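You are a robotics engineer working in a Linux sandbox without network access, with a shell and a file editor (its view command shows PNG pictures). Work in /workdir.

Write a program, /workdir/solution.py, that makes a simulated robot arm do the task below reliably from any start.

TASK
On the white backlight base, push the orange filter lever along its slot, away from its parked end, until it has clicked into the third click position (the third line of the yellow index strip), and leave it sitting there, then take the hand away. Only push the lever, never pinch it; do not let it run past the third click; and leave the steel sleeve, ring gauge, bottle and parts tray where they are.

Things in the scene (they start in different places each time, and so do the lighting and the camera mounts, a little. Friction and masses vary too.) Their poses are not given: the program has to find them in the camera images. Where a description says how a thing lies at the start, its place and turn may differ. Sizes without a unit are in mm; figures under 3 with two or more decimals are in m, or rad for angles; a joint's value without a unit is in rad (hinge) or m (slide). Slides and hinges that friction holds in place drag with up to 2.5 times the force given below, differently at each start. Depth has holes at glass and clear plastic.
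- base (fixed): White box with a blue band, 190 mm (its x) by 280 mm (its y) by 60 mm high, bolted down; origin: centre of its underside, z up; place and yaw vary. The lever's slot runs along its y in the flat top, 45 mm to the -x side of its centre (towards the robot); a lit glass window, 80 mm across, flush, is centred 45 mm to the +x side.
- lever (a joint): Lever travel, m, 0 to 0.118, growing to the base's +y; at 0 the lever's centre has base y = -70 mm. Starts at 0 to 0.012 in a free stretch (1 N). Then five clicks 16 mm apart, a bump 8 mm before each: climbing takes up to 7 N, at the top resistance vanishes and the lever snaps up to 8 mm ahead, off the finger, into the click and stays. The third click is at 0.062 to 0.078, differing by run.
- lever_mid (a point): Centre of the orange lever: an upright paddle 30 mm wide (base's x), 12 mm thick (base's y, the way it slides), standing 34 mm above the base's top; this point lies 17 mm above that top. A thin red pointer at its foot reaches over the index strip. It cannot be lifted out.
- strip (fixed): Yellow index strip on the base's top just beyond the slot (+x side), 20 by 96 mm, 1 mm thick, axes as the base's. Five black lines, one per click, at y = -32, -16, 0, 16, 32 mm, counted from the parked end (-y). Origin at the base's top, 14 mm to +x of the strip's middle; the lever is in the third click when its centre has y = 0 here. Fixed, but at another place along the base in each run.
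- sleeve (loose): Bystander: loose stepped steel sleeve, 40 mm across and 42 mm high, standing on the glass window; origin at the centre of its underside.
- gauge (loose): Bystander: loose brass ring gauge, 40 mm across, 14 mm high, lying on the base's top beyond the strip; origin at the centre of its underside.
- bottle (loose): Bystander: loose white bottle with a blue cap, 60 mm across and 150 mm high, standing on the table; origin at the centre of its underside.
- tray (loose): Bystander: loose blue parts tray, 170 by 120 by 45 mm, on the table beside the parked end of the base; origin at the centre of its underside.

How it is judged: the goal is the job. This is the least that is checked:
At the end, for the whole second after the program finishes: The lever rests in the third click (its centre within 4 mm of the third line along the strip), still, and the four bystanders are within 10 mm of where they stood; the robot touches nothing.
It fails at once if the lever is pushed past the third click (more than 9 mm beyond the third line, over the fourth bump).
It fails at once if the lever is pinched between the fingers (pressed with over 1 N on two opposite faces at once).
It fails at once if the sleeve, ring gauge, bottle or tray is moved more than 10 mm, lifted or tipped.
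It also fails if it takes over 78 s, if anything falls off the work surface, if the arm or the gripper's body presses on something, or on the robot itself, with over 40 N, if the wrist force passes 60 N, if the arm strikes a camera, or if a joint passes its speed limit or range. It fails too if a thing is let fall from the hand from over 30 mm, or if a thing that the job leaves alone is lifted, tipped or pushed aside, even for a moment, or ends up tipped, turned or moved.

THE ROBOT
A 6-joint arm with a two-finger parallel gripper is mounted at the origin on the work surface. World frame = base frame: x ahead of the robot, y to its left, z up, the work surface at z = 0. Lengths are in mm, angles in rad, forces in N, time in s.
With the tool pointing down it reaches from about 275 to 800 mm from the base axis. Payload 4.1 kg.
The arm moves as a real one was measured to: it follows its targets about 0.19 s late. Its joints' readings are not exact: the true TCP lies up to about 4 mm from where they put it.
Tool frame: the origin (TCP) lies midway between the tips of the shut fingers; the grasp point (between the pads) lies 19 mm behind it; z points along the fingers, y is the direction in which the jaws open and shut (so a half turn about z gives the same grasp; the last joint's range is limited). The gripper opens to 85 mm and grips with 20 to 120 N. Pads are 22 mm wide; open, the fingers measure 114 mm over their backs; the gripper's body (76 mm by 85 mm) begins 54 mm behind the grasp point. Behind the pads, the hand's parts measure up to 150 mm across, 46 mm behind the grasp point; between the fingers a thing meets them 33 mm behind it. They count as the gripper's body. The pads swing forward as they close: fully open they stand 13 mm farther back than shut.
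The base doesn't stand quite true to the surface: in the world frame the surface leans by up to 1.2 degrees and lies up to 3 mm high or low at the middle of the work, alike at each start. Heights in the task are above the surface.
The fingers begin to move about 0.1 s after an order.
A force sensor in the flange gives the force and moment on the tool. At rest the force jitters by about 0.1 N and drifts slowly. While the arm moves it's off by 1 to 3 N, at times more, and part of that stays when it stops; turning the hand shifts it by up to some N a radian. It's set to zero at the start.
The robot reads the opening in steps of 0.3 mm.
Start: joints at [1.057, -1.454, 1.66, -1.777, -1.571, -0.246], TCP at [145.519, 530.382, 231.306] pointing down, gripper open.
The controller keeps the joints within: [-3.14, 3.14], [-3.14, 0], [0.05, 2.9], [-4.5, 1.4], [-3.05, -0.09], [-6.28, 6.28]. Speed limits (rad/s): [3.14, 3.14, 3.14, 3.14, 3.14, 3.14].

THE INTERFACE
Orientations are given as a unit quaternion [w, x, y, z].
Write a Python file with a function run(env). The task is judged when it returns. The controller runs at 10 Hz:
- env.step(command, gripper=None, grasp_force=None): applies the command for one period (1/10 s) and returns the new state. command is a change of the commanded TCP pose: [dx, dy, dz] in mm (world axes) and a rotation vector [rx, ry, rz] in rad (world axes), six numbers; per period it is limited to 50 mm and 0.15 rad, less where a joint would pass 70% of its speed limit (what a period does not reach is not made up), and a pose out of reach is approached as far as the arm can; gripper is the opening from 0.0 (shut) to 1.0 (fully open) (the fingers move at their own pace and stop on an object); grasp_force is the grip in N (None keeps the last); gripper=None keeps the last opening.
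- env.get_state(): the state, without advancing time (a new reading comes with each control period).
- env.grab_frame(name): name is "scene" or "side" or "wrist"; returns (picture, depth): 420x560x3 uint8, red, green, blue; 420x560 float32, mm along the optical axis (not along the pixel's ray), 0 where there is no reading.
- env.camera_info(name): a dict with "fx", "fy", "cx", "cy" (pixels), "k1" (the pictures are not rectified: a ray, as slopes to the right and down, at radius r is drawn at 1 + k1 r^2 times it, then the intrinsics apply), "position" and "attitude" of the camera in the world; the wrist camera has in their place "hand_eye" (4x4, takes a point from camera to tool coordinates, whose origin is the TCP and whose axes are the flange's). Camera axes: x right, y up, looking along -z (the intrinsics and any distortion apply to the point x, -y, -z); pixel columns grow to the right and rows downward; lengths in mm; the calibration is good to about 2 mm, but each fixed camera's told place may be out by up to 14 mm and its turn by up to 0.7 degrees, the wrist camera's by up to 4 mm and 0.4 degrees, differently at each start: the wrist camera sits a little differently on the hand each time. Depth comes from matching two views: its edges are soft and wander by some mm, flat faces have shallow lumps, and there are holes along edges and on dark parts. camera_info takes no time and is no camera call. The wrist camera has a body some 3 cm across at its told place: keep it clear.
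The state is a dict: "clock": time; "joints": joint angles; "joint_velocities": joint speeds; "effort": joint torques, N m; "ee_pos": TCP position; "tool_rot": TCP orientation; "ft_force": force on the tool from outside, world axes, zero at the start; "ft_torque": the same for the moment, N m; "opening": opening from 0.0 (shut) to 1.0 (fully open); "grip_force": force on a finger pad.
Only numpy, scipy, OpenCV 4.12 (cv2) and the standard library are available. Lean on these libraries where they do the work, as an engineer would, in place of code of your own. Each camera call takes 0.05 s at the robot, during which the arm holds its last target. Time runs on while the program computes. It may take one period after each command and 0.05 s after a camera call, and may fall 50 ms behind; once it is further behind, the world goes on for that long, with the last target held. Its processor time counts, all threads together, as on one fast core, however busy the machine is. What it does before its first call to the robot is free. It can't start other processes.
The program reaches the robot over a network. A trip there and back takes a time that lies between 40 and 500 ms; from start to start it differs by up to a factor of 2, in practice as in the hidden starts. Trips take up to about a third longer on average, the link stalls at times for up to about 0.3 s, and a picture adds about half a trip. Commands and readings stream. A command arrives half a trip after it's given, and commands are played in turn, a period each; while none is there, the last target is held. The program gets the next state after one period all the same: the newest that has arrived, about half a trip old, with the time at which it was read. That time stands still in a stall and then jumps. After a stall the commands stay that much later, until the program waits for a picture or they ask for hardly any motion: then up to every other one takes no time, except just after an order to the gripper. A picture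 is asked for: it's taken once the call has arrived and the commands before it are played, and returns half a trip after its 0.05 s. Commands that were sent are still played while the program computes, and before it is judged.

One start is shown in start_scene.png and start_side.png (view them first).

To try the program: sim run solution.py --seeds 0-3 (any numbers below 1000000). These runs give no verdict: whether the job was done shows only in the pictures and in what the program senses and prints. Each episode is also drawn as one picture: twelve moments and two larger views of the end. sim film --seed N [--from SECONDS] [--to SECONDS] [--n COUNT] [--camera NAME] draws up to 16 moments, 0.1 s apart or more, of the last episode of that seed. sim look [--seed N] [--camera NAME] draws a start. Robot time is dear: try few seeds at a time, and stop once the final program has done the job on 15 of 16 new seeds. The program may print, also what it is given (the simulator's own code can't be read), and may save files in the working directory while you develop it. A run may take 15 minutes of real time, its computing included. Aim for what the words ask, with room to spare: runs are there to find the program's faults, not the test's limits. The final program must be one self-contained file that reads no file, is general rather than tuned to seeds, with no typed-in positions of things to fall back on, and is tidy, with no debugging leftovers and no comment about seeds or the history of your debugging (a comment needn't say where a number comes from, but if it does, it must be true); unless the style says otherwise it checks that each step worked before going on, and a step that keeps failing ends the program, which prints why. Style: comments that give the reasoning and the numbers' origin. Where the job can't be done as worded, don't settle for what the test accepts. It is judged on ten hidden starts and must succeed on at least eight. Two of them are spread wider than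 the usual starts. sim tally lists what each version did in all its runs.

View /workdir/start_scene.png

View /workdir/start_side.png

```bash
cd /workdir; ls -la; sim --help; sim run --help; sim look --help; sim film --help; python3 -c "import matplotlib; print('mpl')"; nproc
```

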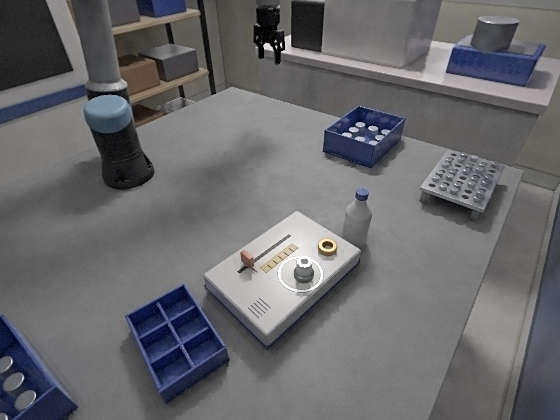

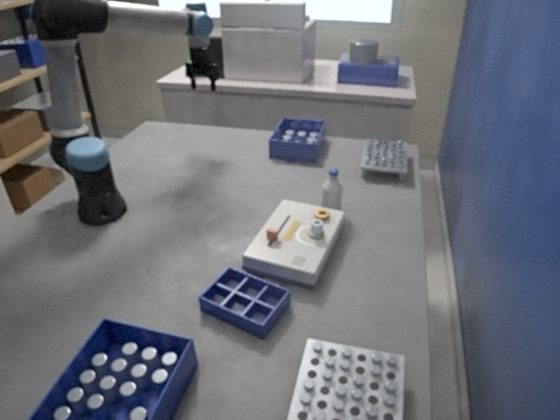

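```text
total 624
drwxr-xr-x  3 agent agent   4096 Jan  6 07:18 .
drwxr-xr-x 23 root  root    4096 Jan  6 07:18 ..
drwxr-xr-x  2 agent agent   4096 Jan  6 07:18 pics
-rw-r--r--  1 agent agent 321091 Jan  1  1970 start_scene.png
-rw-r--r--  1 agent agent 300392 Jan  1  1970 start_side.png
usage: sim [-h] {run,look,film,tally} ...

positional arguments:
  {run,look,film,tally}

options:
  -h, --help            show this help message and exit
usage: sim run [-h] [--seeds SEEDS] [--film] program

positional arguments:
  program

options:
  -h, --help     show this help message and exit
  --seeds SEEDS
  --film
usage: sim look [-h] [--seed SEED] [--camera CAMERA]

options:
  -h, --help       show this help message and exit
  --seed SEED
  --camera CAMERA
usage: sim film [-h] [--seed SEED] [--from START] [--to STOP] [--n N]
                [--camera CAMERA]

options:
  -h, --help       show this help message and exit
  --seed SEED
  --from START
  --to STOP
  --n N
  --camera CAMERA
4
Traceback (most recent call last):
  File "<string>", line 1, in <module>
    import matplotlib; print('mpl')
    ^^^^^^^^^^^^^^^^^
ModuleNotFoundError: No module named 'matplotlib'
```

```bash
cd /workdir; mkdir -p dev; cat > dev/probe0.py <<'E'
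import numpy as np, pickle, time, os
def run(env):
    s=env.get_state(); print(s)
    d={'s':s}
    for n in ('scene','side','wrist'):
        d[n]=(env.grab_frame(n),env.camera_info(n)); print(n,d[n][1], env.get_state()['clock'])
    k=len([f for f in os.listdir('/workdir/dev') if f.startswith('p0_')])
    pickle.dump(d,open('/workdir/dev/p0_%d_%d.pkl'%(k,np.random.randint(1e6)),'wb'))
E
sim run dev/probe0.py --seeds 0-3; ls dev pics; sim look --seed 1 --camera wrist
```

```text
seed 0: ran (2.0 s)
  peaks (forces smoothed over 0.04 s; joint_speed as a share of its limit): {'wrist_N': 0.02, 'joint_speed': 0.0}
  printed:
    {'clock': 0.0, 'joints': array([ 1.056888, -1.4535  ,  1.66002 , -1.777296, -1.5708  , -0.246132]), 'joint_velocities': array([ 6.44107284e-04, -4.45583235e-04, -1.51200510e-03,  6.01695364e-04,
           -1.51845358e-03,  1.28754399e-05]), 'effort': array([ 2.81653801e-01, -2.82746091e+01, -2.25745255e+01, -2.54244933e+00,
           -1.12320628e-02,  2.31446413e-02]), 'ee_pos': array([145.52147875, 530.37363776, 231.29605395]), 'tool_rot': array([ 5.69585210e-06,  7.95169060e-01,  6.06387802e-01, -8.61539468e-06]), 'ft_force': array([0., 0., 0.]), 'ft_torque': array([-5.41248219e-05, -7.61553536e-04,  4.60671654e-04]), 'grip_force': 0.0, 'opening': 1.0000936768149882}
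    scene {'fx': 332.1220555106805, 'fy': 332.1220555106805, 'cx': 276.55231092856803, 'cy': 212.47707803664431, 'k1': -0.004787160126885344, 'position': array([ 874.95720469, -412.58947629,  594.20340205]), 'attitude': array([0.87096582, 0.38286404, 0.11815248, 0.28438293])} 0.1667
    side {'fx': 413.6499104675616, 'fy': 413.6499104675616, 'cx': 279.3408148241958, 'cy': 209.63209934776452, 'k1': -0.12020836743018506, 'position': array([ 806.08709436, -890.99285933,  687.29365594]), 'attitude': array([0.8688938, 0.4769833, 0.057736 , 0.1190674])} 0.4
    wrist {'fx': 385.1420319991217, 'fy': 385.1420319991217, 'cx': 279.20882130861577, 'cy': 210.73998541522622, 'k1': 0.03796802044822452, 'hand_eye': array([[ 3.19360255e-04,  9.61287405e-01,  2.75547498e-01,
             6.88200274e+01],
           [ 9.99999241e-01,  2.09579497e-05, -1.23211653e-03,
             2.29456201e+01],
           [-1.19019301e-03,  2.75547682e-01, -9.61286668e-01,
            -1.43766684e+02],
           [ 0.00000000e+00,  0.00000000e+00,  0.00000000e+00,
             1.00000000e+00]])} 0.6167
seed 1: ran (1.82 s)
  peaks (forces smoothed over 0.04 s; joint_speed as a share of its limit): {'wrist_N': 0.02, 'joint_speed': 0.0}
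  printed:
    {'clock': 0.0, 'joints': array([ 1.0569  , -1.453488,  1.660008, -1.777308, -1.5708  , -0.246096]), 'joint_velocities': array([-7.58679884e-05,  6.19491191e-05, -1.35844679e-03,  9.91678500e-04,
            4.85012864e-04,  9.21318894e-04]), 'effort': array([  0.29421708, -28.3505792 , -22.54585173,  -2.53384563,
             0.0527876 ,   0.05392124]), 'ee_pos': array([145.51921682, 530.38265178, 231.29665703]), 'tool_rot': array([ 3.32972962e-06,  7.95176336e-01,  6.06378260e-01, -3.10159441e-06]), 'ft_force': array([0., 0., 0.]), 'ft_torque': array([0.00882684, 0.00588422, 0.00332605]), 'grip_force': 0.0, 'opening': 1.0000936768149882}
    scene {'fx': 332.1220555106805, 'fy': 332.1220555106805, 'cx': 276.55231092856803, 'cy': 212.47707803664431, 'k1': -0.004787160126885344, 'position': array([ 881.53973821, -431.2774403 ,  548.05347779]), 'attitude': array([0.86219134, 0.40830334, 0.11830792, 0.27553168])} 0.1333
    side {'fx': 413.6499104675616, 'fy': 413.6499104675616, 'cx': 279.3408148241958, 'cy': 209.63209934776452, 'k1': -0.12020836743018506, 'position': array([ 805.76707313, -877.62582939,  702.78488518]), 'attitude': array([0.87540641, 0.46796233, 0.06479397, 0.10235536])} 0.3083
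    wrist {'fx': 385.1420319991217, 'fy': 385.1420319991217, 'cx': 279.20882130861577, 'cy': 210.73998541522622, 'k1': 0.03796802044822452, 'hand_eye': array([[ 3.19360255e-04,  9.61287405e-01,  2.75547498e-01,
             6.88194648e+01],
           [ 9.99999241e-01,  2.09579497e-05, -1.23211653e-03,
             2.29501880e+01],
           [-1.19019301e-03,  2.75547682e-01, -9.61286668e-01,
            -1.43763329e+02],
           [ 0.00000000e+00,  0.00000000e+00,  0.00000000e+00,
             1.00000000e+00]])} 0.4917
seed 2: ran (1.89 s)
  peaks (forces smoothed over 0.04 s; joint_speed as a share of its limit): {'wrist_N': 0.02, 'joint_speed': 0.0}
  printed:
    {'clock': 0.0, 'joints': array([ 1.056924, -1.453488,  1.660008, -1.777296, -1.570812, -0.246084]), 'joint_velocities': array([-2.05702248e-04, -5.88088403e-04,  1.92702260e-04,  1.41065690e-03,
           -1.94689703e-05, -7.52682653e-04]), 'effort': array([ 2.81861924e-01, -2.84016471e+01, -2.25767895e+01, -2.54360427e+00,
           -5.97518933e-03, -4.17612384e-02]), 'ee_pos': array([145.50773198, 530.38167431, 231.29545711]), 'tool_rot': array([ 1.12098349e-05,  7.95172698e-01,  6.06383031e-01, -6.24872696e-06]), 'ft_force': array([0., 0., 0.]), 'ft_torque': array([-0.0001355 ,  0.00128235,  0.00096701]), 'grip_force': 0.0, 'opening': 1.0000936768149882}
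    scene {'fx': 332.1220555106805, 'fy': 332.1220555106805, 'cx': 276.55231092856803, 'cy': 212.47707803664431, 'k1': -0.004787160126885344, 'position': array([ 891.85894256, -399.80062964,  572.26785092]), 'attitude': array([0.87014715, 0.3786822 , 0.12752371, 0.2884119 ])} 0.225
    side {'fx': 413.6499104675616, 'fy': 413.6499104675616, 'cx': 279.3408148241958, 'cy': 209.63209934776452, 'k1': -0.12020836743018506, 'position': array([ 804.08851577, -868.96203105,  726.01906692]), 'attitude': array([0.87924018, 0.45825165, 0.04793222, 0.12101503])} 0.3917
    wrist {'fx': 385.1420319991217, 'fy': 385.1420319991217, 'cx': 279.20882130861577, 'cy': 210.73998541522622, 'k1': 0.03796802044822452, 'hand_eye': array([[ 3.19360255e-04,  9.61287405e-01,  2.75547498e-01,
             6.88251810e+01],
           [ 9.99999241e-01,  2.09579497e-05, -1.23211653e-03,
             2.29601767e+01],
           [-1.19019301e-03,  2.75547682e-01, -9.61286668e-01,
            -1.43761540e+02],
           [ 0.00000000e+00,  0.00000000e+00,  0.00000000e+00,
             1.00000000e+00]])} 0.55
seed 3: ran (1.87 s)
  peaks (forces smoothed over 0.04 s; joint_speed as a share of its limit): {'wrist_N': 0.02, 'joint_speed': 0.0}
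  printed:
    {'clock': 0.0, 'joints': array([ 1.056912, -1.4535  ,  1.659996, -1.777296, -1.570776, -0.246096]), 'joint_velocities': array([-0.00037716,  0.00039861, -0.00035544,  0.00161791, -0.00085601,
           -0.00050819]), 'effort': array([ 2.33372785e-01, -2.84874463e+01, -2.25898414e+01, -2.47860761e+00,
            2.13634189e-02, -8.33726888e-03]), 'ee_pos': array([145.50720933, 530.3877496 , 231.30766206]), 'tool_rot': array([-1.00639128e-05,  7.95172698e-01,  6.06383031e-01, -2.32064973e-06]), 'ft_force': array([0., 0., 0.]), 'ft_torque': array([-0.00694888,  0.00108839,  0.00529731]), 'grip_force': 0.0, 'opening': 1.0000936768149882}
    scene {'fx': 332.1220555106805, 'fy': 332.1220555106805, 'cx': 276.55231092856803, 'cy': 212.47707803664431, 'k1': -0.004787160126885344, 'position': array([ 893.67300784, -413.44983717,  574.01969354]), 'attitude': array([0.86958038, 0.3804986 , 0.12301644, 0.28968557])} 0.1417
    side {'fx': 413.6499104675616, 'fy': 413.6499104675616, 'cx': 279.3408148241958, 'cy': 209.63209934776452, 'k1': -0.12020836743018506, 'position': array([ 785.42266566, -859.50777933,  691.88157645]), 'attitude': array([0.87369315, 0.46876697, 0.05389865, 0.11837544])} 0.35
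    wrist {'fx': 385.1420319991217, 'fy': 385.1420319991217, 'cx': 279.20882130861577, 'cy': 210.73998541522622, 'k1': 0.03796802044822452, 'hand_eye': array([[ 3.19360255e-04,  9.61287405e-01,  2.75547498e-01,
             6.88205991e+01],
           [ 9.99999241e-01,  2.09579497e-05, -1.23211653e-03,
             2.29501060e+01],
           [-1.19019301e-03,  2.75547682e-01, -9.61286668e-01,
            -1.43764300e+02],
           [ 0.00000000e+00,  0.00000000e+00,  0.00000000e+00,
             1.00000000e+00]])} 0.525
4 run
dev:
p0_0_703081.pkl
p0_1_7285.pkl
p0_2_842996.pkl
p0_3_323391.pkl
probe0.py

pics:
picture: /workdir/pics/look_1.png
```

```bash
cd /workdir; cat > dev/v0.py <<'E'
import pickle,glob,cv2,numpy as np
from scipy.spatial.transform import Rotation as R
ims=[]
for f in sorted(glob.glob('dev/p0_*')):
    d=pickle.load(open(f,'rb'))
    (im,dep),ci=d['scene']
    ims.append(cv2.resize(im[150:380,150:430],None,fx=2.5,fy=2.5,interpolation=cv2.INTER_CUBIC))
cv2.imwrite('pics/a.png',np.vstack([np.hstack(ims[:2]),np.hstack(ims[2:4])])[...,::-1])
E
python3 dev/v0.py
```

View /workdir/pics/a.png

View /workdir/pics/look_1.png

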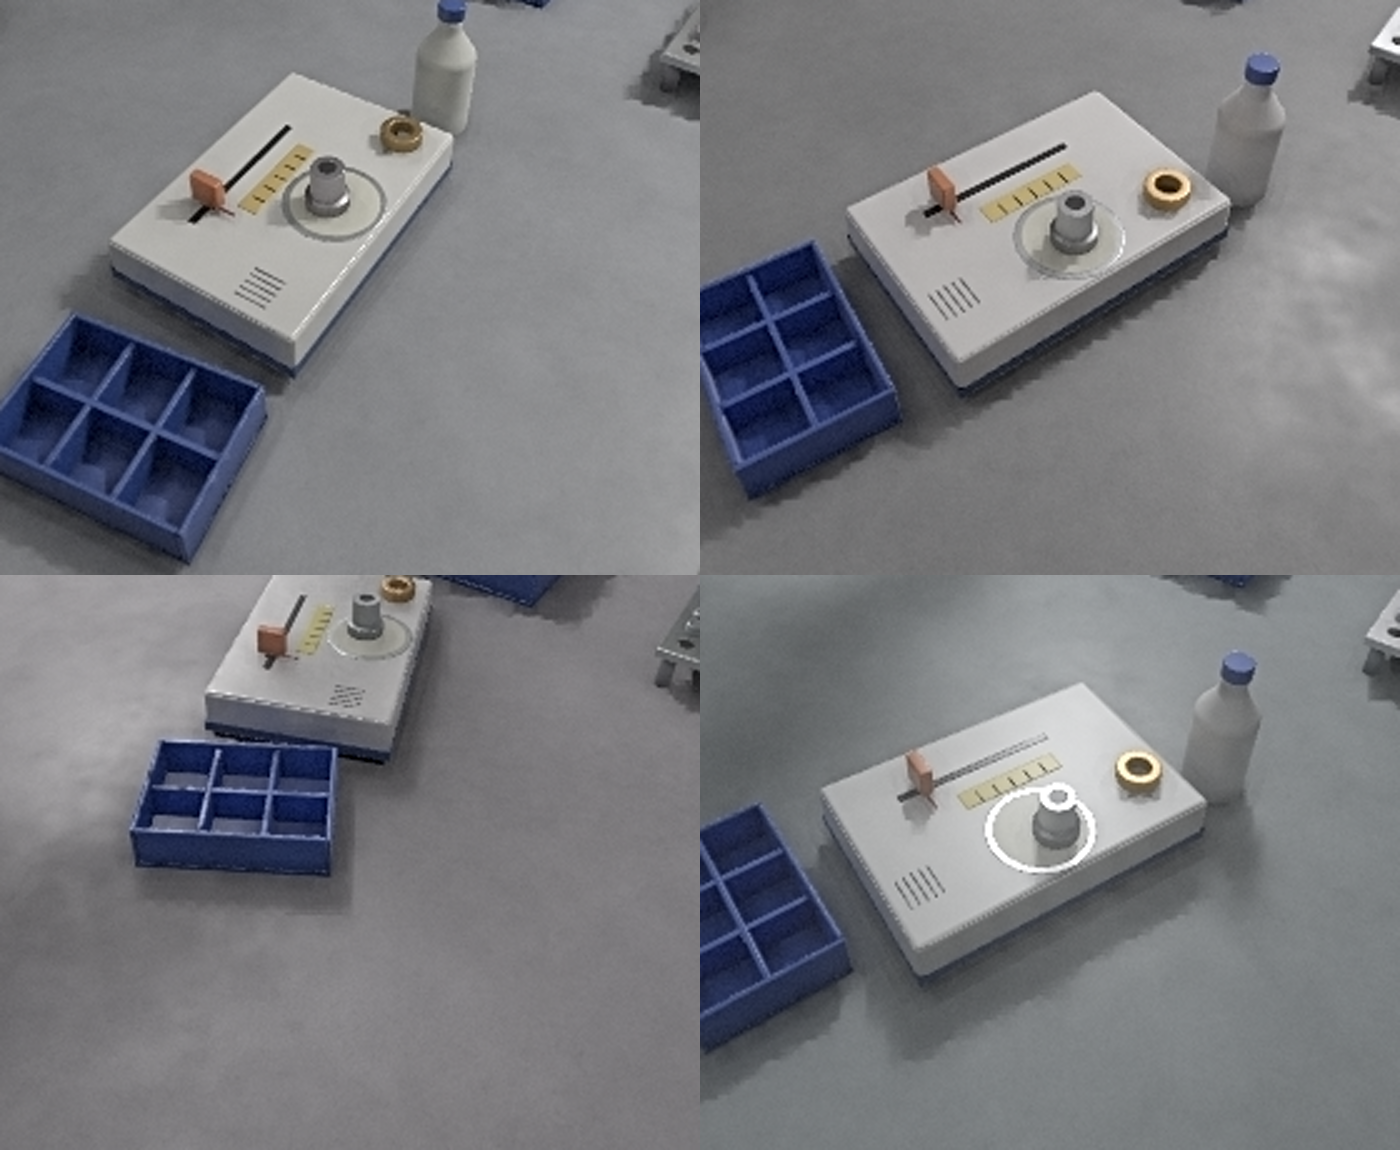

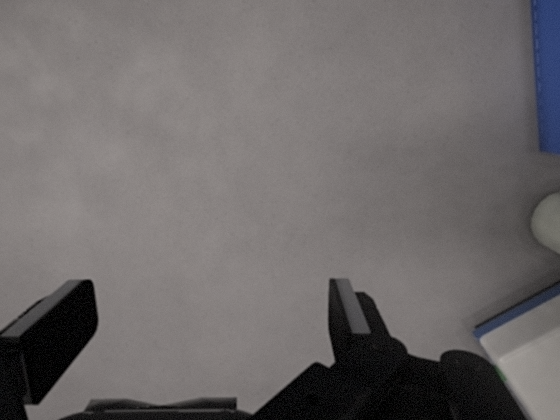

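```bash
cd /workdir; cat > dev/v1.py <<'E'
import pickle,glob,cv2,numpy as np
from scipy.spatial.transform import Rotation as R
def cloud(dep,ci):
    v,u=np.mgrid[:420,:560]
    K=np.array([[ci['fx'],0,ci['cx']],[0,ci['fy'],ci['cy']],[0,0,1]])
    r=cv2.undistortPoints(np.stack([u,v],-1).reshape(-1,1,2).astype(np.float32),K,np.array([ci['k1'],0,0,0])).reshape(420,560,2)
    p=np.stack([r[...,0],-r[...,1],-np.ones((420,560))],-1)*dep[...,None]
    return p@R.from_quat(np.roll(ci['attitude'],-1)).as_matrix().T+ci['position']
rows=[]
for f in sorted(glob.glob('dev/p0_*')):
    d=pickle.load(open(f,'rb'));row=[]
    for n in ('scene','side'):
        (im,dep),ci=d[n]
        P=cloud(dep,ci); z=P[...,2]
        c=cv2.applyColorMap(np.clip((z+20)*2,0,255).astype(np.uint8),cv2.COLORMAP_JET); c[dep==0]=0
        row.append(c)
    rows.append(np.hstack(row))
cv2.imwrite('pics/a.png',np.vstack(rows[:3]))
E
python3 dev/v1.py
```

View /workdir/pics/a.png

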